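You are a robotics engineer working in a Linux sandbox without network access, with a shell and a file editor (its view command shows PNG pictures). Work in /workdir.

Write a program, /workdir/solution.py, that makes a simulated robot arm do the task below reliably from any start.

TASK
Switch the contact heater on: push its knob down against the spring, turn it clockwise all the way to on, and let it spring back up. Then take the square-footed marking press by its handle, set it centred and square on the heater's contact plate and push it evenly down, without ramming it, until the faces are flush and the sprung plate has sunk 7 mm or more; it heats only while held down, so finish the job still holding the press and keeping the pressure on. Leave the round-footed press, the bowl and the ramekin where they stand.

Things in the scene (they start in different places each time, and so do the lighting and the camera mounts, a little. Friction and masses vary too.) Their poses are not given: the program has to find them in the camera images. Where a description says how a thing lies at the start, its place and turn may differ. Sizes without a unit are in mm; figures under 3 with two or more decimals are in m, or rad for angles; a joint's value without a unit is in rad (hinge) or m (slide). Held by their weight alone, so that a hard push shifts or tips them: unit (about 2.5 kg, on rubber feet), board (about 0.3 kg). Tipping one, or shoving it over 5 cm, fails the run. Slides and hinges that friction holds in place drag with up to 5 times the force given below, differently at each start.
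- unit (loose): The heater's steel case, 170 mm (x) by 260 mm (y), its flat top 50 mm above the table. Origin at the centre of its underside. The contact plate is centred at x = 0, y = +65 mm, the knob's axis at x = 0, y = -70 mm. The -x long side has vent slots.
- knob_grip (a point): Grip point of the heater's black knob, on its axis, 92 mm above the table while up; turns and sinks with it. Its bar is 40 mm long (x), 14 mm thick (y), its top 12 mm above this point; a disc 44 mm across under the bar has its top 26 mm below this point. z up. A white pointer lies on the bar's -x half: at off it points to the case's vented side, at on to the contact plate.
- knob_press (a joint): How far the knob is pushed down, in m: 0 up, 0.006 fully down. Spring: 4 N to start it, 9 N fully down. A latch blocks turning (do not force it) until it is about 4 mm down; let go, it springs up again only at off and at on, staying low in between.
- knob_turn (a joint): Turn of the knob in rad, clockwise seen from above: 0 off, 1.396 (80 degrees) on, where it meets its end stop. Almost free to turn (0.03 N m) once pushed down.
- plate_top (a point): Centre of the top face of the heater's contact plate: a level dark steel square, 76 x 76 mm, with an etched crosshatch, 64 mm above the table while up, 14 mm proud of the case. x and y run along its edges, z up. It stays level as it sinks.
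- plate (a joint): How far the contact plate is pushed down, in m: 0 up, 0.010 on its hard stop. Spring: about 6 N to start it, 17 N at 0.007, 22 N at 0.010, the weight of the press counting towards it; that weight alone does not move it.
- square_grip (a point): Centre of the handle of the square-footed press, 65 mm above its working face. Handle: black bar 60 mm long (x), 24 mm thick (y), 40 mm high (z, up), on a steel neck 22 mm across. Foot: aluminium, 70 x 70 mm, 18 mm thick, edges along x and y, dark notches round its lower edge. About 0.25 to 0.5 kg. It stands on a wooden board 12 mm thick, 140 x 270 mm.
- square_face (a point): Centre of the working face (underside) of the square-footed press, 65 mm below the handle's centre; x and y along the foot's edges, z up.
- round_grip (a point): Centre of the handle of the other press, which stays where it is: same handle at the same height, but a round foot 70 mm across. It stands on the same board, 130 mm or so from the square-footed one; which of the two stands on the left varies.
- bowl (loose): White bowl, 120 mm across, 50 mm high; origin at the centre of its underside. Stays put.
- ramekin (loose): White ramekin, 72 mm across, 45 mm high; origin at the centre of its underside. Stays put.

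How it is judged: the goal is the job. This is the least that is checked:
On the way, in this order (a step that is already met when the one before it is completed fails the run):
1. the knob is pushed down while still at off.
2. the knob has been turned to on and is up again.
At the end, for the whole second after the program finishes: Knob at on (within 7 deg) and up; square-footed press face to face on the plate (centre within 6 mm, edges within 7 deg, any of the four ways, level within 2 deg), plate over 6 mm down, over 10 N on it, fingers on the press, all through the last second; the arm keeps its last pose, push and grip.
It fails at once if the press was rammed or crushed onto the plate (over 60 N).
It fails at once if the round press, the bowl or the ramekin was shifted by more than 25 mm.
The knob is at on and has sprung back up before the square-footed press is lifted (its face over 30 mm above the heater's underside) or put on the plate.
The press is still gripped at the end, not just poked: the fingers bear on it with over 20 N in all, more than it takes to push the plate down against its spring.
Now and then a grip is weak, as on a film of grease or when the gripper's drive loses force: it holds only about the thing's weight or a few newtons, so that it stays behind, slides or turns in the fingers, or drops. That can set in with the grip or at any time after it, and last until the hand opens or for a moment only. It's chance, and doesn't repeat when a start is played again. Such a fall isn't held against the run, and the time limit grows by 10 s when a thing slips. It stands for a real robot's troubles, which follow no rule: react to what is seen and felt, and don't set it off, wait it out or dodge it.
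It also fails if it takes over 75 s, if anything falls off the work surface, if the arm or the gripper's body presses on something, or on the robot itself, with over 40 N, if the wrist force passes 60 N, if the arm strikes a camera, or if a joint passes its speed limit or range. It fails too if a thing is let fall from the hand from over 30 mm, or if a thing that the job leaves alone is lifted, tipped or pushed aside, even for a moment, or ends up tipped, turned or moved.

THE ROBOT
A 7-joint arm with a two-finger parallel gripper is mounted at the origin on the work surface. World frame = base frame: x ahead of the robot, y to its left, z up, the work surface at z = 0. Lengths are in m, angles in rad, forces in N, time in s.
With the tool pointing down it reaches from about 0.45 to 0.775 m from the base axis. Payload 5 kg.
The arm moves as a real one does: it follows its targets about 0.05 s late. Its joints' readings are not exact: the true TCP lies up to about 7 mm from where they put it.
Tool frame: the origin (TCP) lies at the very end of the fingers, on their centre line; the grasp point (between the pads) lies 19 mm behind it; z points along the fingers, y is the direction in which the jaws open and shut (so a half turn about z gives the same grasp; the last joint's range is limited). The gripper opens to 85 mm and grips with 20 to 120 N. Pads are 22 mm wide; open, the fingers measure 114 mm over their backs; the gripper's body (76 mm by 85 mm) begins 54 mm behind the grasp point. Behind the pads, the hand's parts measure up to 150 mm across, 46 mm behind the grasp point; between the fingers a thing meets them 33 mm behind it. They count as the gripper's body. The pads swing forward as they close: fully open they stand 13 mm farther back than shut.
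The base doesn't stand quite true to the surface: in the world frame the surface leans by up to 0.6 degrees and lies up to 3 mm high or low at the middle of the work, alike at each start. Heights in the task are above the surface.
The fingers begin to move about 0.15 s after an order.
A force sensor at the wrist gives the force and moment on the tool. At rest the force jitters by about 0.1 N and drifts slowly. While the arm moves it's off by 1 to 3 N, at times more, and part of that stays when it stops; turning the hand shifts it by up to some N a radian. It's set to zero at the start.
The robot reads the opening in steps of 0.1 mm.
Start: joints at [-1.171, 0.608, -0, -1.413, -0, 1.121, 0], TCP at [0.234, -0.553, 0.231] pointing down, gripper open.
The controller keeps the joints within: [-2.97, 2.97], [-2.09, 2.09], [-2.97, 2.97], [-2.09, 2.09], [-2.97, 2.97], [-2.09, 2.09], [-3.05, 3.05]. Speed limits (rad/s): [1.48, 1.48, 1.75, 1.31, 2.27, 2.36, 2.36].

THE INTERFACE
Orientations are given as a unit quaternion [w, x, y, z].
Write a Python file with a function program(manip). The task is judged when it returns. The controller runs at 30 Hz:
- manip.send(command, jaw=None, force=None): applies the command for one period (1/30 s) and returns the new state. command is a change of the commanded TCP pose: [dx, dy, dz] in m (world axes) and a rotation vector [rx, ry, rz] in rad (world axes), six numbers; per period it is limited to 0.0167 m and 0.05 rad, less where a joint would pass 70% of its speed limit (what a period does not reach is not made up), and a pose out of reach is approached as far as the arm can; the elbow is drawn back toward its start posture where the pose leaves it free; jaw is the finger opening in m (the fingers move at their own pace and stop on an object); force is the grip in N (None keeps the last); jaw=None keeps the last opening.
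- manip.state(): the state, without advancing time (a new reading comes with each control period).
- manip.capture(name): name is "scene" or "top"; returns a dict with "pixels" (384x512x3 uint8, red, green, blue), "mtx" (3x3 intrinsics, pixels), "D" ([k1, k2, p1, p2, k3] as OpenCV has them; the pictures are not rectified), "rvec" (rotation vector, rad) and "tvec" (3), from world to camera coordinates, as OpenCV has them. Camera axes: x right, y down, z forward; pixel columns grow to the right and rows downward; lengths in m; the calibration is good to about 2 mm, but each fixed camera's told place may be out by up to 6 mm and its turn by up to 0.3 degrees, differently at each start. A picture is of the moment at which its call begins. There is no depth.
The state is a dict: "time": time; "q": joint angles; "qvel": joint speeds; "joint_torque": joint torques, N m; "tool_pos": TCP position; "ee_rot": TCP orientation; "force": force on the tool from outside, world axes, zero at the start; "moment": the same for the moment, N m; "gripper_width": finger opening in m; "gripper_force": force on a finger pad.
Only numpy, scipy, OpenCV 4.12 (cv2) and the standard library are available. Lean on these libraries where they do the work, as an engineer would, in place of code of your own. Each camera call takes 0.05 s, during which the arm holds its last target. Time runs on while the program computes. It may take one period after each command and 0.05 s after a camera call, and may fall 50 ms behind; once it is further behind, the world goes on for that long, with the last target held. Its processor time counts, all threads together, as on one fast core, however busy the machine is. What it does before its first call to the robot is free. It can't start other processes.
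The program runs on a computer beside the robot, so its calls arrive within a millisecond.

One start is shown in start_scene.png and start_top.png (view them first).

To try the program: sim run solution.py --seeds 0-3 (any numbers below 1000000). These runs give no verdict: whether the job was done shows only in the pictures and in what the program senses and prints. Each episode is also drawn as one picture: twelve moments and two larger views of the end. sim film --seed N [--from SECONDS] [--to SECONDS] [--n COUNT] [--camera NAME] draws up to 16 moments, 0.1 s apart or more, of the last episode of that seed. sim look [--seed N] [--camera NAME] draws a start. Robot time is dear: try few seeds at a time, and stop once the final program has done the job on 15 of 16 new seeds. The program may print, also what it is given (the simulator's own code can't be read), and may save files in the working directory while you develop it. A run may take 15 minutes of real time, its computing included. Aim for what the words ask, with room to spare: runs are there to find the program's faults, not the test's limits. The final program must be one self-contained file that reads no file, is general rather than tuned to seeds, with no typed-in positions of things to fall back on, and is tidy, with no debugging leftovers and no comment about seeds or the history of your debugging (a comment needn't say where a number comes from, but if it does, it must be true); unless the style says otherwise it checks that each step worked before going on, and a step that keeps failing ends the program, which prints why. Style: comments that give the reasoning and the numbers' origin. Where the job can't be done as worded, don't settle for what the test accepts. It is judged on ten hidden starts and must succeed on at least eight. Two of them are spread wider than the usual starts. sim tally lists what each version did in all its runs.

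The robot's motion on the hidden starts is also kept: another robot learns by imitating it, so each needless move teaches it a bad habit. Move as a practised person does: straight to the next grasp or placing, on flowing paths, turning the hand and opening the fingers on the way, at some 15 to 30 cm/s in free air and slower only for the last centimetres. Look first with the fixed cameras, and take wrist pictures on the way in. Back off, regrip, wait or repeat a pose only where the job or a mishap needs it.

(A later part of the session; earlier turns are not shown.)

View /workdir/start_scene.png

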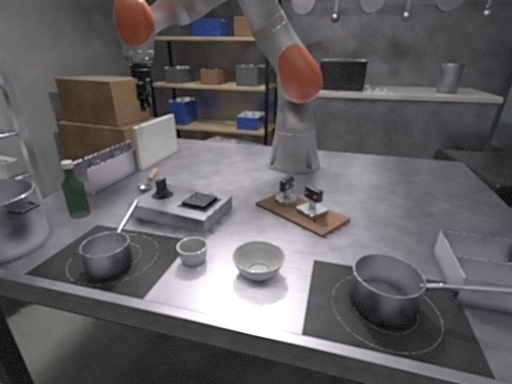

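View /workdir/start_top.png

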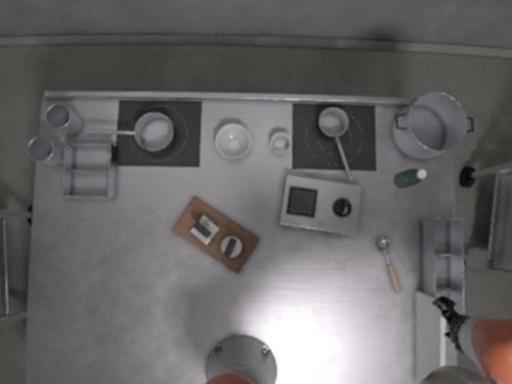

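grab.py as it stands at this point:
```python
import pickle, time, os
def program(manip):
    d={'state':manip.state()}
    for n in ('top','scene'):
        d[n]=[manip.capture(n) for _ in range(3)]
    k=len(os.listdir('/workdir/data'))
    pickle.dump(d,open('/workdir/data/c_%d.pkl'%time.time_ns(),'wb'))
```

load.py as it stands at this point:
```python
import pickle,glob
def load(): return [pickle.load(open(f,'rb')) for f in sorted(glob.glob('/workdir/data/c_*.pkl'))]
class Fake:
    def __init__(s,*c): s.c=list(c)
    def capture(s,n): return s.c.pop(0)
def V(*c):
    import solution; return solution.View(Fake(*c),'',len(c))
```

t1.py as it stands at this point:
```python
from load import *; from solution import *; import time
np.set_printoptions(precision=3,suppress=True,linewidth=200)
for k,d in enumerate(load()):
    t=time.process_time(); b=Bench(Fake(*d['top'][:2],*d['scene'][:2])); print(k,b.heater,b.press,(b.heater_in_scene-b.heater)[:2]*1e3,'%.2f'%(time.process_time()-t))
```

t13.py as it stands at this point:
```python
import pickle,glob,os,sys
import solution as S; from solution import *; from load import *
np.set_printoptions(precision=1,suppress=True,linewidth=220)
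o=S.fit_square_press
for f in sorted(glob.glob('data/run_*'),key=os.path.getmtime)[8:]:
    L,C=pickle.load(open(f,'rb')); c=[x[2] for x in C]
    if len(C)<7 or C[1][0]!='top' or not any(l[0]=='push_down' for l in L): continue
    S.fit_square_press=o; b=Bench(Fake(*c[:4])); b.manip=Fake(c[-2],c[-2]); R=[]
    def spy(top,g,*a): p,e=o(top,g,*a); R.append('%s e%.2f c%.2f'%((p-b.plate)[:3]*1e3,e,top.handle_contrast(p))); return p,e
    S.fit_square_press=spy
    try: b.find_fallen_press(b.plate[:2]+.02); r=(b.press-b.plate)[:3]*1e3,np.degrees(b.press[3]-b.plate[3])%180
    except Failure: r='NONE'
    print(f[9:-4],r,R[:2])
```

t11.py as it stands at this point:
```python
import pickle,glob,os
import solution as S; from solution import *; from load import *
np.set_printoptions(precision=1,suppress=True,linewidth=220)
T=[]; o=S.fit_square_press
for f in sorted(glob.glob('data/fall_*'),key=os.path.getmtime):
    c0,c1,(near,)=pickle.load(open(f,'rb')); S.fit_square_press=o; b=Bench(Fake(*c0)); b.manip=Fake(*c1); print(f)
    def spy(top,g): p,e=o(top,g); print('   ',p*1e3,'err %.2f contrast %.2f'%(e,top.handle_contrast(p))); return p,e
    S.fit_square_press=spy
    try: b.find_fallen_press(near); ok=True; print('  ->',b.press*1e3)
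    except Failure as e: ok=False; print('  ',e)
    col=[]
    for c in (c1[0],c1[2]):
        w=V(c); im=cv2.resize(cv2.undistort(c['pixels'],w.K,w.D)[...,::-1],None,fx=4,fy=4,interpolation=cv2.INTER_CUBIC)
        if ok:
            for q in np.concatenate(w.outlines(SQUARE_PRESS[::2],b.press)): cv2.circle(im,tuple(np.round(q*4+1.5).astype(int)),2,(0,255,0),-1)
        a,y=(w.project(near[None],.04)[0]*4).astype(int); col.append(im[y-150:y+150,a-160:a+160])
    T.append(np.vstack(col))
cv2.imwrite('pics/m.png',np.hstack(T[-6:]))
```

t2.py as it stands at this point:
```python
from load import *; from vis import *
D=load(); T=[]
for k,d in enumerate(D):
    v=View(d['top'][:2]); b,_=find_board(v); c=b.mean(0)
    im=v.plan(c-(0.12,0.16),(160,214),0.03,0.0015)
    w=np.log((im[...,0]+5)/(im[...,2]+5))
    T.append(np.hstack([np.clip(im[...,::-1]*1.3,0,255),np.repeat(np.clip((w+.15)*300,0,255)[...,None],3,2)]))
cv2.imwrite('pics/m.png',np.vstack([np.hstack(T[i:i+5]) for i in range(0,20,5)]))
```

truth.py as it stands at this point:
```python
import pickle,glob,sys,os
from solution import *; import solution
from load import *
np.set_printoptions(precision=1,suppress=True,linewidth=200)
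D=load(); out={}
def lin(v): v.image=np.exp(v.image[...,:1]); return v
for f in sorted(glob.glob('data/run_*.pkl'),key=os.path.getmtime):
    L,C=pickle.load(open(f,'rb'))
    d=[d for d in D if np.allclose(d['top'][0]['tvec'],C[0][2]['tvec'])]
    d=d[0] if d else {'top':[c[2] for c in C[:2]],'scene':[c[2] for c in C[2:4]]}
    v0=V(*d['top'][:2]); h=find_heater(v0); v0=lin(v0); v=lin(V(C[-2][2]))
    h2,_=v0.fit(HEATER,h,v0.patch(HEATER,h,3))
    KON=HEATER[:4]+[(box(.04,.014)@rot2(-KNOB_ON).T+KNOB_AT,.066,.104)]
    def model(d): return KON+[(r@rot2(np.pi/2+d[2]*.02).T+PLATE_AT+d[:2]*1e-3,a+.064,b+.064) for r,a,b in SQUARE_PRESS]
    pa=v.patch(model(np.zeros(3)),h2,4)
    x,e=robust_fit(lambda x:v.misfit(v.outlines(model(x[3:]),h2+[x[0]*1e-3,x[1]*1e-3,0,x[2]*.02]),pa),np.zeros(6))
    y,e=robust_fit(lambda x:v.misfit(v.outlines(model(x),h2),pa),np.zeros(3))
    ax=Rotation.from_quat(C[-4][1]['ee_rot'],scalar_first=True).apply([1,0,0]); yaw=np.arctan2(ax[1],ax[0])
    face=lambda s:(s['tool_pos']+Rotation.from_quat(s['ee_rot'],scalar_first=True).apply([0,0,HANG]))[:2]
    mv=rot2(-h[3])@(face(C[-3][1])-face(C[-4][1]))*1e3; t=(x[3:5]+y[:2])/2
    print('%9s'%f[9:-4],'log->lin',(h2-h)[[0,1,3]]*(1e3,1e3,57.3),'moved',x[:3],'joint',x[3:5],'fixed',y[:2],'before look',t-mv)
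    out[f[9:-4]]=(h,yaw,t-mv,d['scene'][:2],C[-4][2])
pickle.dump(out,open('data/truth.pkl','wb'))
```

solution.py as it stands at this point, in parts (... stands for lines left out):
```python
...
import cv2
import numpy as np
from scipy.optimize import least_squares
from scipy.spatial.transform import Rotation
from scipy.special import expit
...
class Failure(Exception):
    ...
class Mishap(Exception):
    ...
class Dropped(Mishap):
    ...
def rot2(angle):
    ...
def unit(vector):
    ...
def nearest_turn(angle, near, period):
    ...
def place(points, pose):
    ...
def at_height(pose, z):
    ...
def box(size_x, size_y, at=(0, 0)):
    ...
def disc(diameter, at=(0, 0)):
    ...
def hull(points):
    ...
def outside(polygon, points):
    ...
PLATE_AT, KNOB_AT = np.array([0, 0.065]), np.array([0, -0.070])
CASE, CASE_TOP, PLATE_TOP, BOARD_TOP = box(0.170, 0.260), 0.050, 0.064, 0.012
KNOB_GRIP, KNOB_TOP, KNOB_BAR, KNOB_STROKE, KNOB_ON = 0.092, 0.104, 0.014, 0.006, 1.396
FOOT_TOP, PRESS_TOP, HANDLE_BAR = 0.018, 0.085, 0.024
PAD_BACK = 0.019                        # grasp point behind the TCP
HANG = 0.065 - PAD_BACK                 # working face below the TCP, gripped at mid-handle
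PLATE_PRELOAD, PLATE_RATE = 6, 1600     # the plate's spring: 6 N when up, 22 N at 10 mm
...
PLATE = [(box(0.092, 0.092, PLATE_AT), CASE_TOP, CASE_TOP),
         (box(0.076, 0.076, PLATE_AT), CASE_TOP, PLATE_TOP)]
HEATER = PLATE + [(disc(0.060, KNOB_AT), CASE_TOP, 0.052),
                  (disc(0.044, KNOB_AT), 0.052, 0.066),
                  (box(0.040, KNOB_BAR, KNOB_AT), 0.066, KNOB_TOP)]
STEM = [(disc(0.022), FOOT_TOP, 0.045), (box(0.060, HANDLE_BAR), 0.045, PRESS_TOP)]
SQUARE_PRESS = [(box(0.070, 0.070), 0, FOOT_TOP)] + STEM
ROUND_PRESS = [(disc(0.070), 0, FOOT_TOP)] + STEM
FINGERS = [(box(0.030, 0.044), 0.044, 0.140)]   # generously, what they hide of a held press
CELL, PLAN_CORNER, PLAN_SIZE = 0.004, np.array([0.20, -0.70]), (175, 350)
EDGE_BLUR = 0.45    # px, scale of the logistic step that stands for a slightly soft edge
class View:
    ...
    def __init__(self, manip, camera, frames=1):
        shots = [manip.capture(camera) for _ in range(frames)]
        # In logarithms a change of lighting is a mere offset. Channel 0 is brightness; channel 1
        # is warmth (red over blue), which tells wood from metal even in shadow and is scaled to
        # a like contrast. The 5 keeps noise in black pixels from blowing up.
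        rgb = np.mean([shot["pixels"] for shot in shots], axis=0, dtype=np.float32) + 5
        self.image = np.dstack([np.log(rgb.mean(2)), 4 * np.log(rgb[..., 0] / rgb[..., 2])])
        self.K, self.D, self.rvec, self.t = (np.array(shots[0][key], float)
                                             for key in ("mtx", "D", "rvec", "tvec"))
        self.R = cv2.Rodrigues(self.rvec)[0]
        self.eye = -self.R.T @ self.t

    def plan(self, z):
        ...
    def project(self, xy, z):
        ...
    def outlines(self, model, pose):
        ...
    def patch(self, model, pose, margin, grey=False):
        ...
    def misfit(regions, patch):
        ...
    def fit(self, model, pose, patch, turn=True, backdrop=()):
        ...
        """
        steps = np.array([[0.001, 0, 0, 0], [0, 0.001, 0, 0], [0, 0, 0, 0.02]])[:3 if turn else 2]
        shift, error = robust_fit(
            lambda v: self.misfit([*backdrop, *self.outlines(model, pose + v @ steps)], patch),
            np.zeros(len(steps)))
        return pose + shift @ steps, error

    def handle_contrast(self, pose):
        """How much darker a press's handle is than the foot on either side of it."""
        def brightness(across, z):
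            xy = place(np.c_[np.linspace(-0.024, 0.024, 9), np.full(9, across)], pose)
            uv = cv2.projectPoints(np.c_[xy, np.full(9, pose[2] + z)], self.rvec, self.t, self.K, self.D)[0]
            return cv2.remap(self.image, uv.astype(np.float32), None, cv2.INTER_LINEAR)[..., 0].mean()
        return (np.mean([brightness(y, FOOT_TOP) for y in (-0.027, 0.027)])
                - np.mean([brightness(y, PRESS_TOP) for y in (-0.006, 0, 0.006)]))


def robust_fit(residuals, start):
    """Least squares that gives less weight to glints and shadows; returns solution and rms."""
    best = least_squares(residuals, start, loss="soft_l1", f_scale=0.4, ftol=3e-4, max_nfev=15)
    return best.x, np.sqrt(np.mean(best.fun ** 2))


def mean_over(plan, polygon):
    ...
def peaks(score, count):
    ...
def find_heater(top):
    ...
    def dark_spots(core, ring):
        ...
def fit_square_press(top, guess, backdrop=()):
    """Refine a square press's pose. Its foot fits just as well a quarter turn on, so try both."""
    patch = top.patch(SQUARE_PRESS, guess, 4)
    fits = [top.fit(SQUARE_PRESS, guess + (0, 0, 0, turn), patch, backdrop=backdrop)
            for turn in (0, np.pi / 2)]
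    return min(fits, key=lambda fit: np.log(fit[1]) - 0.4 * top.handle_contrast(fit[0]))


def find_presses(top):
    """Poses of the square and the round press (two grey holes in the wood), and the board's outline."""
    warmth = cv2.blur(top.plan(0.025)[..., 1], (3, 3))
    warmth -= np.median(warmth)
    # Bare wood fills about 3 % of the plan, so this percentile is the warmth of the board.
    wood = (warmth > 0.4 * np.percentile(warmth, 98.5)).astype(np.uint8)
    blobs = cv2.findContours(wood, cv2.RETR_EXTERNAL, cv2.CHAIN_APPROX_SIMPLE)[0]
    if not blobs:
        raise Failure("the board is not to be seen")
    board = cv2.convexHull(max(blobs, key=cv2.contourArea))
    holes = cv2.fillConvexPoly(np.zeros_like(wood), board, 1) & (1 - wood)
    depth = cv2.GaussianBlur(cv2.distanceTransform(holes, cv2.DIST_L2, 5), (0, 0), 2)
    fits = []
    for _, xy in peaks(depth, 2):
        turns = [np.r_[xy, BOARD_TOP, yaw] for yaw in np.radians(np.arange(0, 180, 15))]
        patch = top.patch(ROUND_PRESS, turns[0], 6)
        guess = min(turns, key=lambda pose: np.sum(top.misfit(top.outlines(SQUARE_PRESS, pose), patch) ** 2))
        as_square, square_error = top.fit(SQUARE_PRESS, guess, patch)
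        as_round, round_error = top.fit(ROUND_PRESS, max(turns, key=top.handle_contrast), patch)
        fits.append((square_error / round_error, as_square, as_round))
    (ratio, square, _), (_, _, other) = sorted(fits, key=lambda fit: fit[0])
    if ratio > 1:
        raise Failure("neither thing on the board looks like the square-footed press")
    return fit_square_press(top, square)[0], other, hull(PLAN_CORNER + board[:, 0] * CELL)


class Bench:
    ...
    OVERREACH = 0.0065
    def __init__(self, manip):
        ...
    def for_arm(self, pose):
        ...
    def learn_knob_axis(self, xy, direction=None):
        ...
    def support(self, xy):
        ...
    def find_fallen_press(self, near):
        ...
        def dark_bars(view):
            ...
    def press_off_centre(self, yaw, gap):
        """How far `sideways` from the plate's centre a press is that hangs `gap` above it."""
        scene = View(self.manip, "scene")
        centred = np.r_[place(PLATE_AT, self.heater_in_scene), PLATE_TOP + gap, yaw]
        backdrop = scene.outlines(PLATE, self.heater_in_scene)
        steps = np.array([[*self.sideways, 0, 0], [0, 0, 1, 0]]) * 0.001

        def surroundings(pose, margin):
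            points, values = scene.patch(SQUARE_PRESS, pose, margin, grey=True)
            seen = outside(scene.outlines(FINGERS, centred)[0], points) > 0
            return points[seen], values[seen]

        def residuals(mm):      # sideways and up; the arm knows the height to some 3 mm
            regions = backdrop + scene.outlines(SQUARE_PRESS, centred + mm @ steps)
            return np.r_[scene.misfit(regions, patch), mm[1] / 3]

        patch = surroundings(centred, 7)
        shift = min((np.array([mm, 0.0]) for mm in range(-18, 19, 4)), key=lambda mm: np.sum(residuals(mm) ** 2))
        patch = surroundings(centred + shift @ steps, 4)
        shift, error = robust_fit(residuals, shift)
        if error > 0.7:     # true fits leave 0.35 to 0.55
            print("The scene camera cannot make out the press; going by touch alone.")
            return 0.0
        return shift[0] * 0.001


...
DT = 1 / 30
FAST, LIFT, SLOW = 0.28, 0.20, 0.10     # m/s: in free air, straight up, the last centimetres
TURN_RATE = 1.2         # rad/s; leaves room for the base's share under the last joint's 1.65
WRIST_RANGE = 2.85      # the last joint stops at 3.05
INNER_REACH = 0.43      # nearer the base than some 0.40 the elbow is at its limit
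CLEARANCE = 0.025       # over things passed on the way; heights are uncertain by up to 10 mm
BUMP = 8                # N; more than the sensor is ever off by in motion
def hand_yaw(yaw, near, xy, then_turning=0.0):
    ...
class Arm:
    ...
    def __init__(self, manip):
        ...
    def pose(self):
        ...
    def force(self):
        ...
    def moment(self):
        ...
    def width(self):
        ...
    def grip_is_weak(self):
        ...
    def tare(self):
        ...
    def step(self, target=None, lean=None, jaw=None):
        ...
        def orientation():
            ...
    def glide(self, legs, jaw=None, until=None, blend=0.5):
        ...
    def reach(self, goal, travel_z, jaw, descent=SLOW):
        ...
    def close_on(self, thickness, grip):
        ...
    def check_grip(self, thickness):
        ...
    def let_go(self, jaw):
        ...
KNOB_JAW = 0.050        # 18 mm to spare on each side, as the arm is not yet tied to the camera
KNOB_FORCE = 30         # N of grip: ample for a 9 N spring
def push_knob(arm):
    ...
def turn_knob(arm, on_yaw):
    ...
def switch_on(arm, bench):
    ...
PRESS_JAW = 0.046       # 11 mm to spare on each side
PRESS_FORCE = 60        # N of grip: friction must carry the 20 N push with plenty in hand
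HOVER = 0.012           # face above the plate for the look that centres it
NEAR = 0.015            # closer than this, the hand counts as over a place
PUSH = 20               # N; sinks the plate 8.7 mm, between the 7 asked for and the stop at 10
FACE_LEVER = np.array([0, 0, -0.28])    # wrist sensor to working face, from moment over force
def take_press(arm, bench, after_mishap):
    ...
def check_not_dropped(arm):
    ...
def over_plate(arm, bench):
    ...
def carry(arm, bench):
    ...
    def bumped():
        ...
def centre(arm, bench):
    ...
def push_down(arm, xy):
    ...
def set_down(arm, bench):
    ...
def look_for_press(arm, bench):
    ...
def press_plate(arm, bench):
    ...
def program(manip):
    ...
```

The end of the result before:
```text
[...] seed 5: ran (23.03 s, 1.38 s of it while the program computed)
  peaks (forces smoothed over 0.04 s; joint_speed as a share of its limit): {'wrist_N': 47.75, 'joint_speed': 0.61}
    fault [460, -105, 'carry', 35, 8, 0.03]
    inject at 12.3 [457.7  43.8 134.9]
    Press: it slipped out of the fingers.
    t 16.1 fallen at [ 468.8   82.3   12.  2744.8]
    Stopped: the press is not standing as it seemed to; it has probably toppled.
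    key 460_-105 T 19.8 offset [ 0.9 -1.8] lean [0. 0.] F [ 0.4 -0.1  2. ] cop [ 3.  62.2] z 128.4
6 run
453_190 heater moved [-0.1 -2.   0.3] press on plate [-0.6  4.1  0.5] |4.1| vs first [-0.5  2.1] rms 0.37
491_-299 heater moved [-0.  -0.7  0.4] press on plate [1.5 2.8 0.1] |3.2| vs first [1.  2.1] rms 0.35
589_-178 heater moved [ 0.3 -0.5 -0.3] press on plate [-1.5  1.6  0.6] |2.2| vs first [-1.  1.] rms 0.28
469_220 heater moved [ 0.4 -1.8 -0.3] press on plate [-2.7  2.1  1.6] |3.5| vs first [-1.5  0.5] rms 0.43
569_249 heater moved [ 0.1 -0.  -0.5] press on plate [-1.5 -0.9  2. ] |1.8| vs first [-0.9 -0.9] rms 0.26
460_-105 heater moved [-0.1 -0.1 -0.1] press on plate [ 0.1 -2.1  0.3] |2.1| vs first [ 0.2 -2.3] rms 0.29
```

```bash
cd /workdir; sim run grab.py --seeds 100-139 | tail -1; cat > t1.py <<'E'
from load import *; from solution import *; import solution as S
from multiprocessing import Pool
np.set_printoptions(precision=2,suppress=True,linewidth=200)
D=load()
def one(k):
    d=D[k]; b=Bench(Fake(*d['top'][:2],*d['scene'][:2])); v=b.first_top; w=V(*d['scene'][:2])
    pa=v.patch(SQUARE_PRESS,b.press,4); f=[v.fit(SQUARE_PRESS,b.press+(0,0,0,a),pa) for a in (0,np.pi/2)]; m=[np.log(e)-.4*v.handle_contrast(p) for p,e in f]
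    he=v.fit(HEATER,b.heater,v.patch(HEATER,b.heater,3,True))[1]; se=w.fit(HEATER,b.heater_in_scene,w.patch(HEATER,b.heater_in_scene,3,True),False)[1]
    txt='%d %s %s he %.2f se %.2f lat %.1f dep %.1f margin %.2f sep %.0f r %.2f'%(k,b.heater,b.press,he,se,(b.heater_in_scene-b.heater)[:2]@b.sideways*1e3,(b.heater_in_scene-b.heater)[:2]@rot2(np.pi/2)@b.sideways*1e3,m[1]-m[0],np.linalg.norm((b.press-b.round_press)[:2])*1e3,np.hypot(*b.press[:2]))
    col=[]
    for c,view,ms,at in ((d['top'][0],v,[(SQUARE_PRESS[::2],b.press)],(b.press+b.round_press)/2),(d['scene'][0],w,[(HEATER[1::3],b.heater_in_scene)],b.heater_in_scene)):
        im=cv2.resize(cv2.undistort(c['pixels'],view.K,view.D)[...,::-1],None,fx=2.5,fy=2.5,interpolation=cv2.INTER_CUBIC)
        for mm,p in ms:
            for so in mm: cv2.polylines(im,[np.round((view.outlines([so],p)[-1]*2.5+.75)*16).astype(np.int32)],True,(0,255,0),1,cv2.LINE_AA,4)
        u,y=(view.project(at[None,:2],.06)[0]*2.5).astype(int); col.append(im[y-60:y+60,u-115:u+115])
    return txt,np.vstack(col)
R=Pool(4).map(one,range(20,60))
for t,_ in R: print(t)
T=[r[1] for r in R]; cv2.imwrite('pics/m.png',np.vstack([np.hstack(T[i:i+8]) for i in range(0,40,8)]))
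E
OMP_NUM_THREADS=1 python3 t1.py
cat > t14.py <<'E'
import pickle
from solution import *; from load import *
from multiprocessing import Pool
np.set_printoptions(precision=1,suppress=True,linewidth=200)
TR=pickle.load(open('data/truth.pkl','rb')); D=load()
def one(k):
    h,yaw,t,s0,s1=TR[k]; d=[d for d in D if np.allclose(d['scene'][0]['tvec'],s1['tvec'])][0]; b=Bench(Fake(*d['top'][:2],*d['scene'][:2])); o=[]
    for g in (-.008,-.004,0,.004,.008,.012): b.manip=Fake(s1); o.append(b.press_off_centre(yaw,HOVER+g)*1e3)
    return k,np.array(o)-rot2(h[3])@t@b.sideways
for r in Pool(4).map(one,list(TR)): print(*r)
E
OMP_NUM_THREADS=1 python3 t14.py
```

View /workdir/pics/m.png

```text
40 run
20 [ 0.45 -0.3   0.    0.22] [0.58 0.11 0.01 2.04] he 0.23 se 0.42 lat 10.4 dep 1.0 margin 0.41 sep 100 r 0.59
21 [ 0.44 -0.27  0.    0.05] [0.55 0.15 0.01 1.76] he 0.20 se 0.43 lat -2.0 dep 3.0 margin 0.41 sep 115 r 0.57
22 [ 0.44  0.18  0.   -0.12] [ 0.45 -0.11  0.01  0.2 ] he 0.23 se 0.30 lat 7.0 dep -8.5 margin 0.42 sep 136 r 0.46
23 [ 0.45  0.26  0.   -0.27] [ 0.63 -0.14  0.01 -0.04] he 0.26 se 0.27 lat -12.5 dep -6.1 margin 0.41 sep 106 r 0.64
24 [0.47 0.28 0.   0.02] [ 0.6  -0.21  0.01  0.9 ] he 0.35 se 0.43 lat -4.0 dep 13.2 margin 0.89 sep 132 r 0.64
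25 [ 0.56 -0.19  0.   -0.03] [0.5  0.34 0.01 0.41] he 0.25 se 0.43 lat -2.0 dep -1.7 margin 0.08 sep 134 r 0.60
26 [ 0.55  0.17  0.   -0.  ] [ 0.58 -0.23  0.01  2.38] he 0.24 se 0.49 lat 12.7 dep -18.8 margin 0.28 sep 123 r 0.62
27 [0.49 0.11 0.   0.14] [ 0.41 -0.24  0.01  1.84] he 0.20 se 0.35 lat -6.4 dep 10.7 margin 0.40 sep 101 r 0.48
28 [ 0.6 -0.3  0.  -0.1] [0.6  0.1  0.01 1.76] he 0.19 se 0.37 lat -12.8 dep 15.6 margin 0.49 sep 142 r 0.61
29 [ 0.48  0.24  0.   -0.09] [ 0.62 -0.33  0.01  1.26] he 0.21 se 0.57 lat -4.8 dep -8.8 margin 0.37 sep 127 r 0.70
30 [0.43 0.25 0.   0.09] [ 0.47 -0.19  0.01  1.45] he 0.20 se 0.36 lat -7.5 dep -2.0 margin 0.45 sep 131 r 0.51
31 [ 0.57 -0.24  0.   -0.01] [0.44 0.02 0.01 0.64] he 0.24 se 0.54 lat -0.6 dep 28.3 margin 0.56 sep 133 r 0.44
32 [ 0.44  0.29  0.   -0.28] [ 0.6  -0.27  0.01  1.85] he 0.25 se 0.34 lat 6.8 dep 7.7 margin 0.25 sep 114 r 0.66
33 [ 0.64 -0.08  0.   -0.29] [0.48 0.14 0.01 0.37] he 0.29 se 0.35 lat -10.0 dep 4.9 margin 0.47 sep 127 r 0.50
34 [ 0.42 -0.28  0.    0.19] [0.58 0.27 0.01 0.42] he 0.29 se 0.44 lat 6.3 dep 3.8 margin 0.45 sep 137 r 0.64
35 [0.57 0.28 0.   0.07] [ 0.57  0.01  0.01 -0.13] he 0.28 se 0.35 lat 2.6 dep -6.4 margin 0.44 sep 144 r 0.57
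36 [0.54 0.24 0.   0.27] [ 0.53 -0.2   0.01  0.84] he 0.25 se 0.39 lat 2.8 dep 6.5 margin 0.38 sep 119 r 0.56
37 [ 0.51 -0.34  0.   -0.17] [0.46 0.37 0.01 0.49] he 0.22 se 0.53 lat 0.3 dep 7.8 margin 0.08 sep 134 r 0.59
38 [ 0.44  0.3   0.   -0.09] [ 0.64 -0.3   0.01  1.24] he 0.23 se 0.29 lat 7.3 dep -3.0 margin 0.25 sep 111 r 0.71
39 [ 0.57  0.16  0.   -0.21] [ 0.58 -0.15  0.01  0.33] he 0.23 se 0.37 lat 10.1 dep -5.3 margin 0.65 sep 134 r 0.60
40 [0.6  0.18 0.   0.04] [ 0.47 -0.19  0.01  2.97] he 0.28 se 0.51 lat -12.4 dep 8.6 margin 0.81 sep 115 r 0.50
41 [0.58 0.18 0.   0.09] [ 0.5  -0.25  0.01  2.52] he 0.21 se 0.33 lat -6.7 dep 2.4 margin 0.67 sep 109 r 0.56
42 [ 0.57 -0.26  0.   -0.19] [0.62 0.2  0.01 2.8 ] he 0.24 se 0.39 lat 1.3 dep -7.4 margin 0.33 sep 138 r 0.66
43 [ 0.47  0.17  0.   -0.18] [ 0.58 -0.19  0.01  0.72] he 0.24 se 0.47 lat -4.5 dep 16.5 margin 0.80 sep 117 r 0.61
44 [0.45 0.15 0.   0.28] [ 0.55 -0.36  0.01  1.54] he 0.20 se 0.39 lat -8.7 dep -2.2 margin 0.20 sep 119 r 0.66
45 [ 0.58 -0.08  0.    0.15] [0.45 0.34 0.01 2.29] he 0.26 se 0.44 lat -11.4 dep -8.1 margin 0.50 sep 140 r 0.56
46 [ 0.45  0.18  0.   -0.19] [ 0.53 -0.08  0.01  1.3 ] he 0.21 se 0.35 lat 1.4 dep 7.6 margin 0.56 sep 120 r 0.54
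47 [0.51 0.21 0.   0.24] [ 0.58 -0.16  0.01  0.93] he 0.20 se 0.28 lat 5.8 dep -9.4 margin 0.35 sep 118 r 0.61
48 [ 0.45 -0.08  0.   -0.05] [0.54 0.3  0.01 1.7 ] he 0.21 se 0.40 lat -9.1 dep 9.0 margin 0.32 sep 112 r 0.62
49 [ 0.63 -0.09  0.    0.24] [0.59 0.31 0.01 0.6 ] he 0.25 se 0.32 lat 4.8 dep 3.9 margin 0.36 sep 131 r 0.67
50 [ 0.54  0.16  0.   -0.21] [ 0.53 -0.13  0.01  0.52] he 0.24 se 0.37 lat -5.9 dep 15.4 margin 0.80 sep 130 r 0.55
51 [ 0.43 -0.25  0.   -0.06] [0.38 0.33 0.01 2.07] he 0.30 se 0.39 lat -1.8 dep -5.7 margin 0.34 sep 130 r 0.50
52 [0.58 0.11 0.   0.04] [ 0.49 -0.24  0.01  2.33] he 0.24 se 0.40 lat 0.4 dep 7.3 margin 0.45 sep 134 r 0.55
53 [ 0.59 -0.2   0.   -0.04] [0.5  0.2  0.01 0.45] he 0.24 se 0.41 lat -2.9 dep 0.2 margin 0.50 sep 131 r 0.54
54 [0.41 0.22 0.   0.29] [ 0.54 -0.26  0.01  1.45] he 0.30 se 0.39 lat -5.3 dep 0.9 margin 0.51 sep 133 r 0.60
55 [ 0.56 -0.3   0.    0.16] [0.57 0.05 0.01 2.77] he 0.29 se 0.47 lat -11.4 dep 7.0 margin 0.50 sep 135 r 0.57
56 [ 0.6   0.23  0.   -0.3 ] [ 0.58 -0.41  0.01  2.32] he 0.21 se 0.48 lat 5.3 dep 3.1 margin 0.30 sep 131 r 0.71
57 [ 0.57  0.23  0.   -0.08] [ 0.61 -0.16  0.01  2.25] he 0.22 se 0.33 lat 4.9 dep 5.9 margin 0.51 sep 114 r 0.63
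58 [0.49 0.29 0.   0.26] [ 0.57 -0.08  0.01  2.86] he 0.30 se 0.61 lat 0.2 dep -2.5 margin 0.36 sep 113 r 0.57
59 [ 0.53  0.17  0.   -0.25] [ 0.5  -0.23  0.01  0.14] he 0.29 se 0.41 lat -6.7 dep -7.7 margin 0.81 sep 136 r 0.55
491_-299 [2.1 2.2 2.2 2.2 2.1 2. ]
460_-105 [-8.4  1.   0.9  1.   1.1  1. ]
453_190 [2.5 2.5 2.5 2.5 2.7 2.9]
569_249 [-0.4 -0.4 -0.3 -0.3 -0.3 -0.2]
462_-285 [1.1 1.1 1.2 1.3 2.1 2.3]
496_-281 [-14.1   1.2   1.2   1.2   1.    0.5]
419_207 [0.7 0.7 0.7 0.5 0.3 0.3]
589_-178 [0.8 0.8 0.8 0.9 0.9 1.1]
452_190 [3.1 3.1 3.1 3.1 3.3 3.3]
469_219 [-0.2 -0.2 -0.2 -0.3 -0.3 -0.3]
534_201 [-1.1 -1.  -1.  -0.8 -0.7 -0.7]
468_-297 [13.9  2.   2.3  3.1  4.8  5.9]
483_-253 [1.4 1.4 1.4 1.4 1.3 1.2]
568_-128 [-0.8 -0.8 -0.8 -0.8 -0.8 -0.7]
537_-182 [-11.3 -11.    2.3   2.    1.2   0.8]
523_210 [-0.1 -0.1 -0.1 -0.2 -0.1 -0.1]
572_196 [0.1 0.2 0.3 0.5 0.5 0.9]
483_301 [ 0.3 -0.5 -0.4 -0.4 -0.3 -0.3]
588_-196 [1.4 1.2 1.7 2.2 2.2 2.1]
631_-269 [-6.6  1.2  1.2  1.5  1.2  0.9]
527_-180 [12.7  2.   2.1  2.3  4.2  5.7]
```

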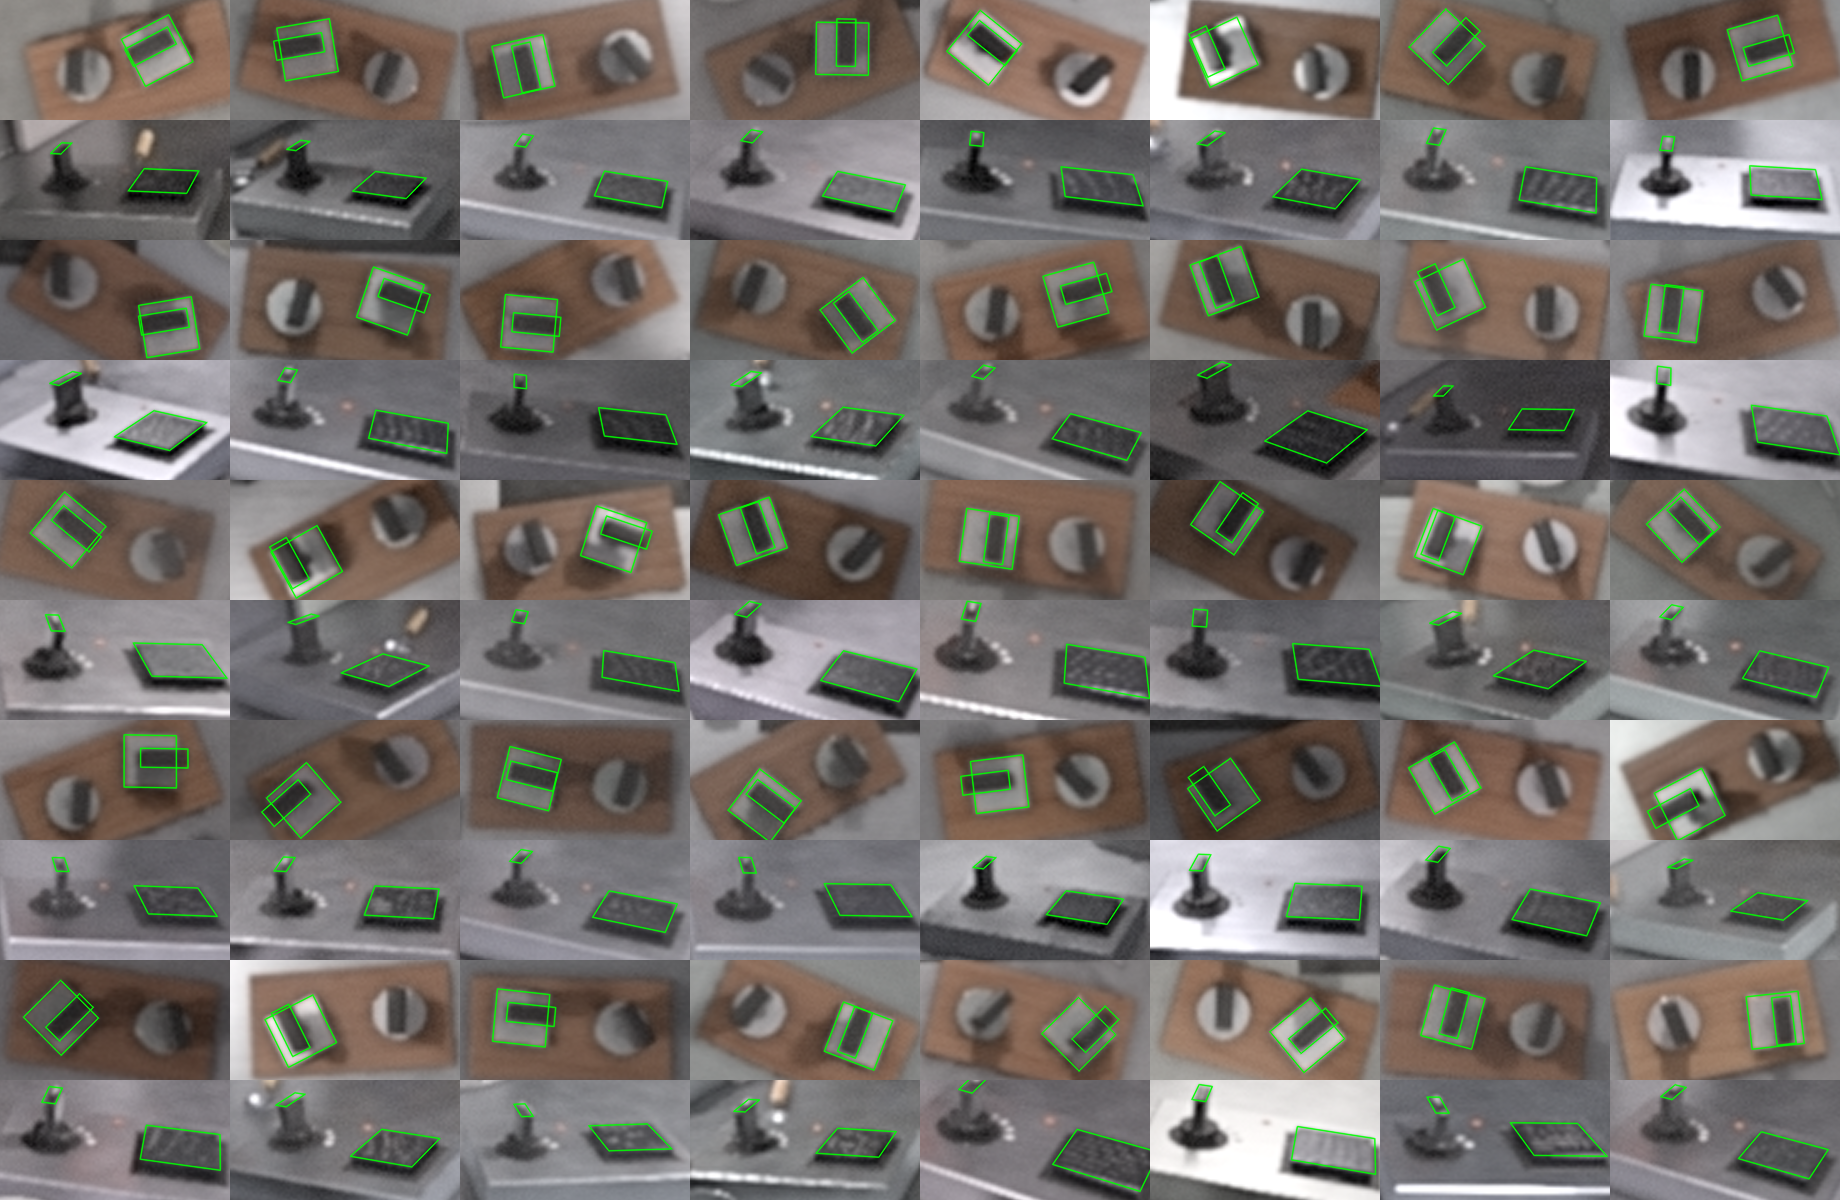

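```bash
cd /workdir; python3 - <<'E'
s=open('solution.py').read()
def rep(a,b):
    global s
    assert s.count(a)==1,a
    s=s.replace(a,b)
i=s.index('    def handle_contrast'); j=s.index('def robust_fit')
s=s[:i]+'''    def handle_contrast(self, pose):
        """How much darker a press's handle is than the rest of the press."""
        points, values = self.patch(SQUARE_PRESS, pose, 0)
        handle = outside(self.outlines(STEM[1:], pose)[0], points) < 0
        return values[~handle, 0].mean() - values[handle, 0].mean()


'''+s[j:]
rep('top.fit(ROUND_PRESS, max(turns, key=top.handle_contrast), patch)','top.fit(ROUND_PRESS, best_turn(ROUND_PRESS), patch)')
rep('''        guess = min(turns, key=lambda pose: np.sum(top.misfit(top.outlines(SQUARE_PRESS, pose), patch) ** 2))
        as_square, square_error = top.fit(SQUARE_PRESS, guess, patch)''','''
        def best_turn(model):
            return min(turns, key=lambda pose: np.sum(top.misfit(top.outlines(model, pose), patch) ** 2))

        as_square, square_error = top.fit(SQUARE_PRESS, best_turn(SQUARE_PRESS), patch)''')
rep('np.log(fit[1]) - 0.4 * top.handle_contrast(fit[0])','np.log(fit[1]) - top.handle_contrast(fit[0])')
rep('''        shift = min((np.array([mm, 0.0]) for mm in range(-18, 19, 4)), key=lambda mm: np.sum(residuals(mm) ** 2))''','''        grid = np.mgrid[-16:17:4, -5:6:5].reshape(2, -1).T.astype(float)
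        shift = min(grid, key=lambda mm: np.sum(residuals(mm) ** 2))''')
rep('''        self.K, self.D, self.rvec, self.t = (np.array(shots[0][key], float)
                                             for key in ("mtx", "D", "rvec", "tvec"))
        self.R = cv2.Rodrigues(self.rvec)[0]''','''        self.K, self.D, rvec, self.t = (np.array(shots[0][key], float) for key in ("mtx", "D", "rvec", "tvec"))
        self.R = cv2.Rodrigues(rvec)[0]''')
open('solution.py','w').write(s)
s=open('t1.py').read()
s=s.replace("m=[np.log(e)-.4*v.handle_contrast(p) for p,e in f]","m=[np.log(e)-v.handle_contrast(p) for p,e in f]").replace("range(20,60)","range(60)").replace("for t,_ in R: print(t)","for t,_ in R: print(t)\nR=R[:20]+R[20::2]").replace("margin %.2f sep","margin %.2f (fit %.2f) c %.2f sep").replace("m[1]-m[0],","m[1]-m[0],np.log(f[1][1]/f[0][1]),v.handle_contrast(b.press),")
open('t1.py','w').write(s)
E
OMP_NUM_THREADS=1 python3 t1.py | sed 's/he .*margin/margin/'; OMP_NUM_THREADS=1 python3 t14.py; OMP_NUM_THREADS=1 python3 t13.py;  OMP_NUM_THREADS=1 python3 t11.py | head -24
```

```text
0 [ 0.59 -0.18  0.    0.27] [0.5  0.19 0.01 1.65] margin 0.45 (fit 0.09) c 0.42 sep 108 r 0.54
1 [ 0.47  0.22  0.   -0.29] [ 0.66 -0.15  0.01  0.05] margin 0.66 (fit 0.26) c 0.59 sep 148 r 0.68
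2 [ 0.49 -0.3   0.    0.05] [ 0.53  0.07  0.01 -0.12] margin 0.59 (fit 0.23) c 0.50 sep 114 r 0.53
3 [ 0.45  0.19  0.   -0.25] [ 0.48 -0.17  0.01  1.24] margin 0.70 (fit 0.23) c 0.62 sep 111 r 0.51
4 [ 0.46 -0.11  0.   -0.13] [0.46 0.14 0.01 2.55] margin 0.59 (fit 0.15) c 0.50 sep 154 r 0.48
5 [ 0.57  0.25  0.   -0.25] [ 0.53 -0.07  0.01  2.81] margin 1.07 (fit 0.44) c 0.68 sep 143 r 0.54
6 [ 0.5  -0.28  0.   -0.17] [0.44 0.1  0.01 1.46] margin 0.63 (fit 0.19) c 0.52 sep 130 r 0.45
7 [ 0.46 -0.29  0.    0.29] [0.63 0.16 0.01 1.76] margin 0.42 (fit 0.19) c 0.37 sep 112 r 0.65
8 [0.42 0.21 0.   0.18] [ 0.6  -0.17  0.01  2.96] margin 0.73 (fit 0.28) c 0.57 sep 112 r 0.62
9 [ 0.48 -0.25  0.    0.16] [0.46 0.2  0.01 0.4 ] margin 0.39 (fit 0.14) c 0.34 sep 140 r 0.50
10 [ 0.53  0.2   0.   -0.21] [ 0.52 -0.1   0.01  0.16] margin 0.77 (fit 0.38) c 0.51 sep 125 r 0.53
11 [ 0.48  0.3   0.   -0.28] [ 0.44 -0.04  0.01  0.15] margin 1.05 (fit 0.46) c 0.69 sep 109 r 0.44
12 [ 0.54 -0.18  0.   -0.14] [0.51 0.07 0.01 2.38] margin 0.56 (fit 0.16) c 0.46 sep 129 r 0.51
13 [ 0.47 -0.3   0.   -0.2 ] [0.41 0.21 0.01 2.15] margin 0.79 (fit 0.29) c 0.64 sep 112 r 0.47
14 [ 0.52  0.21  0.   -0.28] [ 0.49 -0.29  0.01  2.48] margin 0.74 (fit 0.37) c 0.43 sep 122 r 0.57
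15 [ 0.57 -0.13  0.    0.21] [0.63 0.11 0.01 1.85] margin 0.42 (fit 0.15) c 0.45 sep 141 r 0.64
16 [ 0.63 -0.27  0.   -0.09] [0.5  0.02 0.01 0.11] margin 0.61 (fit 0.23) c 0.49 sep 138 r 0.50
17 [ 0.57  0.2   0.   -0.08] [ 0.45 -0.22  0.01  0.63] margin 0.58 (fit 0.26) c 0.46 sep 111 r 0.50
18 [ 0.59 -0.2   0.   -0.26] [0.43 0.2  0.01 0.64] margin 0.47 (fit 0.27) c 0.32 sep 125 r 0.48
19 [ 0.53 -0.18  0.   -0.26] [0.42 0.38 0.01 0.19] margin 0.68 (fit 0.46) c 0.41 sep 121 r 0.57
20 [ 0.45 -0.3   0.    0.22] [0.58 0.11 0.01 2.04] margin 0.55 (fit 0.18) c 0.45 sep 100 r 0.59
21 [ 0.44 -0.27  0.    0.05] [0.55 0.15 0.01 1.76] margin 0.52 (fit 0.22) c 0.45 sep 115 r 0.57
22 [ 0.44  0.18  0.   -0.12] [ 0.45 -0.11  0.01  0.2 ] margin 0.60 (fit 0.21) c 0.46 sep 136 r 0.46
23 [ 0.45  0.26  0.   -0.27] [ 0.63 -0.14  0.01 -0.04] margin 0.57 (fit 0.23) c 0.46 sep 106 r 0.64
24 [0.47 0.28 0.   0.02] [ 0.6  -0.21  0.01  0.9 ] margin 1.16 (fit 0.46) c 0.92 sep 132 r 0.64
25 [ 0.56 -0.19  0.   -0.03] [0.5  0.34 0.01 0.41] margin 0.22 (fit 0.20) c 0.37 sep 134 r 0.60
26 [ 0.55  0.17  0.   -0.  ] [ 0.58 -0.23  0.01  2.38] margin 0.43 (fit 0.09) c 0.48 sep 123 r 0.62
27 [0.49 0.11 0.   0.14] [ 0.41 -0.24  0.01  1.84] margin 0.56 (fit 0.13) c 0.50 sep 101 r 0.48
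28 [ 0.6 -0.3  0.  -0.1] [0.6  0.1  0.01 1.76] margin 0.65 (fit 0.26) c 0.58 sep 141 r 0.61
29 [ 0.48  0.24  0.   -0.09] [ 0.62 -0.33  0.01  1.26] margin 0.39 (fit 0.16) c 0.48 sep 127 r 0.70
30 [0.43 0.25 0.   0.09] [ 0.47 -0.19  0.01  1.45] margin 0.64 (fit 0.21) c 0.54 sep 131 r 0.51
31 [ 0.57 -0.24  0.   -0.01] [0.44 0.02 0.01 0.64] margin 0.73 (fit 0.32) c 0.51 sep 133 r 0.44
32 [ 0.44  0.29  0.   -0.28] [ 0.6  -0.27  0.01  1.85] margin 0.40 (fit 0.05) c 0.47 sep 114 r 0.66
33 [ 0.64 -0.08  0.   -0.29] [0.48 0.14 0.01 0.37] margin 0.61 (fit 0.23) c 0.44 sep 127 r 0.50
34 [ 0.42 -0.28  0.    0.19] [0.58 0.27 0.01 0.42] margin 0.56 (fit 0.25) c 0.40 sep 137 r 0.64
35 [0.57 0.28 0.   0.07] [ 0.57  0.01  0.01 -0.13] margin 0.63 (fit 0.21) c 0.47 sep 144 r 0.57
36 [0.54 0.24 0.   0.27] [ 0.53 -0.2   0.01  0.84] margin 0.50 (fit 0.23) c 0.43 sep 119 r 0.56
37 [ 0.51 -0.34  0.   -0.17] [0.46 0.37 0.01 0.49] margin 0.24 (fit 0.11) c 0.37 sep 133 r 0.59
38 [ 0.44  0.3   0.   -0.09] [ 0.64 -0.3   0.01  1.24] margin 0.40 (fit 0.10) c 0.36 sep 111 r 0.71
39 [ 0.57  0.16  0.   -0.21] [ 0.58 -0.15  0.01  0.33] margin 0.87 (fit 0.32) c 0.64 sep 134 r 0.60
40 [0.6  0.18 0.   0.04] [ 0.47 -0.19  0.01  2.97] margin 0.94 (fit 0.54) c 0.50 sep 115 r 0.50
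41 [0.58 0.18 0.   0.09] [ 0.5  -0.25  0.01  2.52] margin 0.82 (fit 0.37) c 0.60 sep 109 r 0.56
42 [ 0.57 -0.26  0.   -0.19] [0.62 0.2  0.01 2.8 ] margin 0.47 (fit 0.18) c 0.40 sep 138 r 0.66
43 [ 0.47  0.17  0.   -0.18] [ 0.58 -0.19  0.01  0.72] margin 0.93 (fit 0.59) c 0.48 sep 117 r 0.61
44 [0.45 0.15 0.   0.28] [ 0.55 -0.36  0.01  1.54] margin 0.31 (fit 0.01) c 0.43 sep 119 r 0.66
45 [ 0.58 -0.08  0.    0.15] [0.45 0.34 0.01 2.29] margin 0.59 (fit 0.29) c 0.50 sep 139 r 0.56
46 [ 0.45  0.18  0.   -0.19] [ 0.53 -0.08  0.01  1.3 ] margin 0.73 (fit 0.35) c 0.44 sep 120 r 0.54
47 [0.51 0.21 0.   0.24] [ 0.58 -0.16  0.01  0.93] margin 0.45 (fit 0.18) c 0.36 sep 118 r 0.61
48 [ 0.45 -0.08  0.   -0.05] [0.54 0.3  0.01 1.7 ] margin 0.46 (fit 0.09) c 0.58 sep 112 r 0.62
49 [ 0.63 -0.09  0.    0.24] [0.59 0.31 0.01 0.6 ] margin 0.44 (fit 0.16) c 0.44 sep 131 r 0.67
50 [ 0.54  0.16  0.   -0.21] [ 0.53 -0.13  0.01  0.52] margin 1.02 (fit 0.47) c 0.63 sep 130 r 0.55
51 [ 0.43 -0.25  0.   -0.06] [0.38 0.33 0.01 2.07] margin 0.66 (fit 0.04) c 0.58 sep 130 r 0.50
52 [0.58 0.11 0.   0.04] [ 0.49 -0.24  0.01  2.33] margin 0.58 (fit 0.22) c 0.50 sep 134 r 0.55
53 [ 0.59 -0.2   0.   -0.04] [0.5  0.2  0.01 0.45] margin 0.70 (fit 0.24) c 0.57 sep 131 r 0.54
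54 [0.41 0.22 0.   0.29] [ 0.54 -0.26  0.01  1.45] margin 0.64 (fit 0.25) c 0.56 sep 133 r 0.60
55 [ 0.56 -0.3   0.    0.16] [0.57 0.05 0.01 2.77] margin 0.68 (fit 0.26) c 0.55 sep 135 r 0.57
56 [ 0.6   0.23  0.   -0.3 ] [ 0.58 -0.41  0.01  2.32] margin 0.40 (fit 0.10) c 0.38 sep 131 r 0.71
57 [ 0.57  0.23  0.   -0.08] [ 0.61 -0.16  0.01  2.25] margin 0.72 (fit 0.24) c 0.63 sep 114 r 0.63
58 [0.49 0.29 0.   0.26] [ 0.57 -0.08  0.01  2.86] margin 0.53 (fit 0.19) c 0.43 sep 113 r 0.57
59 [ 0.53  0.17  0.   -0.25] [ 0.5  -0.23  0.01  0.14] margin 0.94 (fit 0.55) c 0.51 sep 136 r 0.55
491_-299 [2.1 2.3 2.2 2.1 2.  2. ]
460_-105 [0.9 1.1 0.9 0.9 1.  1. ]
453_190 [2.5 2.5 2.5 2.5 2.5 2.6]
569_249 [-0.4 -0.4 -0.3 -0.3 -0.3 -0.4]
462_-285 [1.1 1.8 1.7 1.9 1.9 2. ]
496_-281 [1.2 1.4 1.3 1.1 1.  0.9]
419_207 [0.5 0.5 0.5 0.5 0.5 0.3]
589_-178 [0.7 0.8 0.8 0.8 0.9 0.9]
452_190 [3.1 3.2 3.1 3.1 3.3 3.3]
469_219 [-0.2 -0.2 -0.3 -0.3 -0.3 -0.3]
534_201 [-0.9 -0.8 -0.8 -0.7 -0.7 -0.7]
468_-297 [1.9 2.1 2.4 3.2 3.5 5. ]
483_-253 [1.4 1.4 1.4 1.4 1.3 1.2]
568_-128 [-0.8 -0.8 -0.8 -0.8 -0.7 -0.6]
537_-182 [2.4 2.4 2.3 1.9 1.5 1. ]
523_210 [-0.1 -0.1 -0.1 -0.2 -0.2 -0.1]
572_196 [0.1 0.4 0.4 0.5 0.5 0.6]
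483_301 [-0.4 -0.3 -0.3 -0.3 -0.3 -0.3]
588_-196 [1.4 1.2 1.7 2.2 2.2 2.2]
631_-269 [1.2 1.3 1.2 1.5 1.4 0.9]
527_-180 [2.1 2.  2.2 2.3 2.6 4.3]
568_-128 (array([ 1.1, -0.7,  0. ]), np.float64(91.14253832422332)) ['[ 1.1 -0.7  0. ] e0.41 c0.50', '[-42.8 -10.7 -14. ] e0.77 c0.48']
537_-182 (array([0. , 2.2, 0. ]), np.float64(91.09176842863772)) ['[0.  2.2 0. ] e0.30 c0.55', '[-41.3  18.8 -14. ] e0.76 c0.31']
523_210 (array([ 1.3, -0.3,  0. ]), np.float64(89.30713058029708)) ['[ -1.7 -57.1 -14. ] e0.65 c0.47', '[ 1.3 -0.3  0. ] e0.40 c0.50']
572_196 (array([-1.5, -3.3,  0. ]), np.float64(95.66301038187099)) ['[-16.8 -57.3 -14. ] e0.66 c0.44', '[-1.5 -3.3  0. ] e0.52 c0.42']
483_301 (array([-0.8,  0.2,  0. ]), np.float64(89.84946080749862)) ['[-21.2 -58.8 -14. ] e0.69 c0.66', '[-0.8  0.2  0. ] e0.37 c0.52']
588_-196 (array([0.6, 2.2, 0. ]), np.float64(89.94679508797132)) ['[-45.5  16.2 -14. ] e0.74 c0.38', '[0.6 2.2 0. ] e0.37 c0.46']
631_-269 (array([-0.7, -0.8,  0. ]), np.float64(90.78565046067472)) ['[-0.7 -0.8  0. ] e0.32 c0.57', '[-46.9   8.3 -14. ] e0.76 c0.36']
527_-180 (array([0.4, 2.2, 0. ]), np.float64(91.16755452117154)) ['[0.4 2.2 0. ] e0.33 c0.67', '[-42.4  11.2 -14. ] e0.65 c0.39']
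453_190 (array([ 0.9, -3.3,  0. ]), np.float64(89.7165552178264)) ['[ 0.9 -3.3  0. ] e0.43 c0.58', '[ -4.6 -55.8 -14. ] e0.68 c0.82']
491_-299 (array([0.9, 2.4, 0. ]), np.float64(90.443982189125)) ['[0.9 2.4 0. ] e0.34 c0.57', '[-40.5  27.9 -14. ] e0.81 c0.43']
589_-178 (array([-1.3,  0.7,  0. ]), np.float64(90.37111942434555)) ['[-1.3  0.7  0. ] e0.33 c0.61', '[-41.8 -11.1 -14. ] e0.64 c0.32']
469_220 (array([-2.3,  1. ,  0. ]), np.float64(91.48546269670727)) ['[-2.3  1.   0. ] e0.47 c0.51', '[ -2.9 -59.9 -14. ] e0.66 c0.76']
569_249 (array([-1.1, -1.2,  0. ]), np.float64(91.51135514236351)) ['[ -6.2 -62.9 -14. ] e0.75 c0.42', '[-1.1 -1.2  0. ] e0.28 c0.51']
data/fall_453_19000.pkl
Traceback (most recent call last):
  File "/workdir/t11.py", line 9, in <module>
    try: b.find_fallen_press(near); ok=True; print('  ->',b.press*1e3)
         ~~~~~~~~~~~~~~~~~~~^^^^^^
  File "/workdir/solution.py", line 353, in find_fallen_press
    pose, error = fit_square_press(top, at_height(pose, self.support(pose[:2])), backdrop)
                  ~~~~~~~~~~~~~~~~^^^^^^^^^^^^^^^^^^^^^^^^^^^^^^^^^^^^^^^^^^^^^^^^^^^^^^^^
TypeError: spy() takes 2 positional arguments but 3 were given
```

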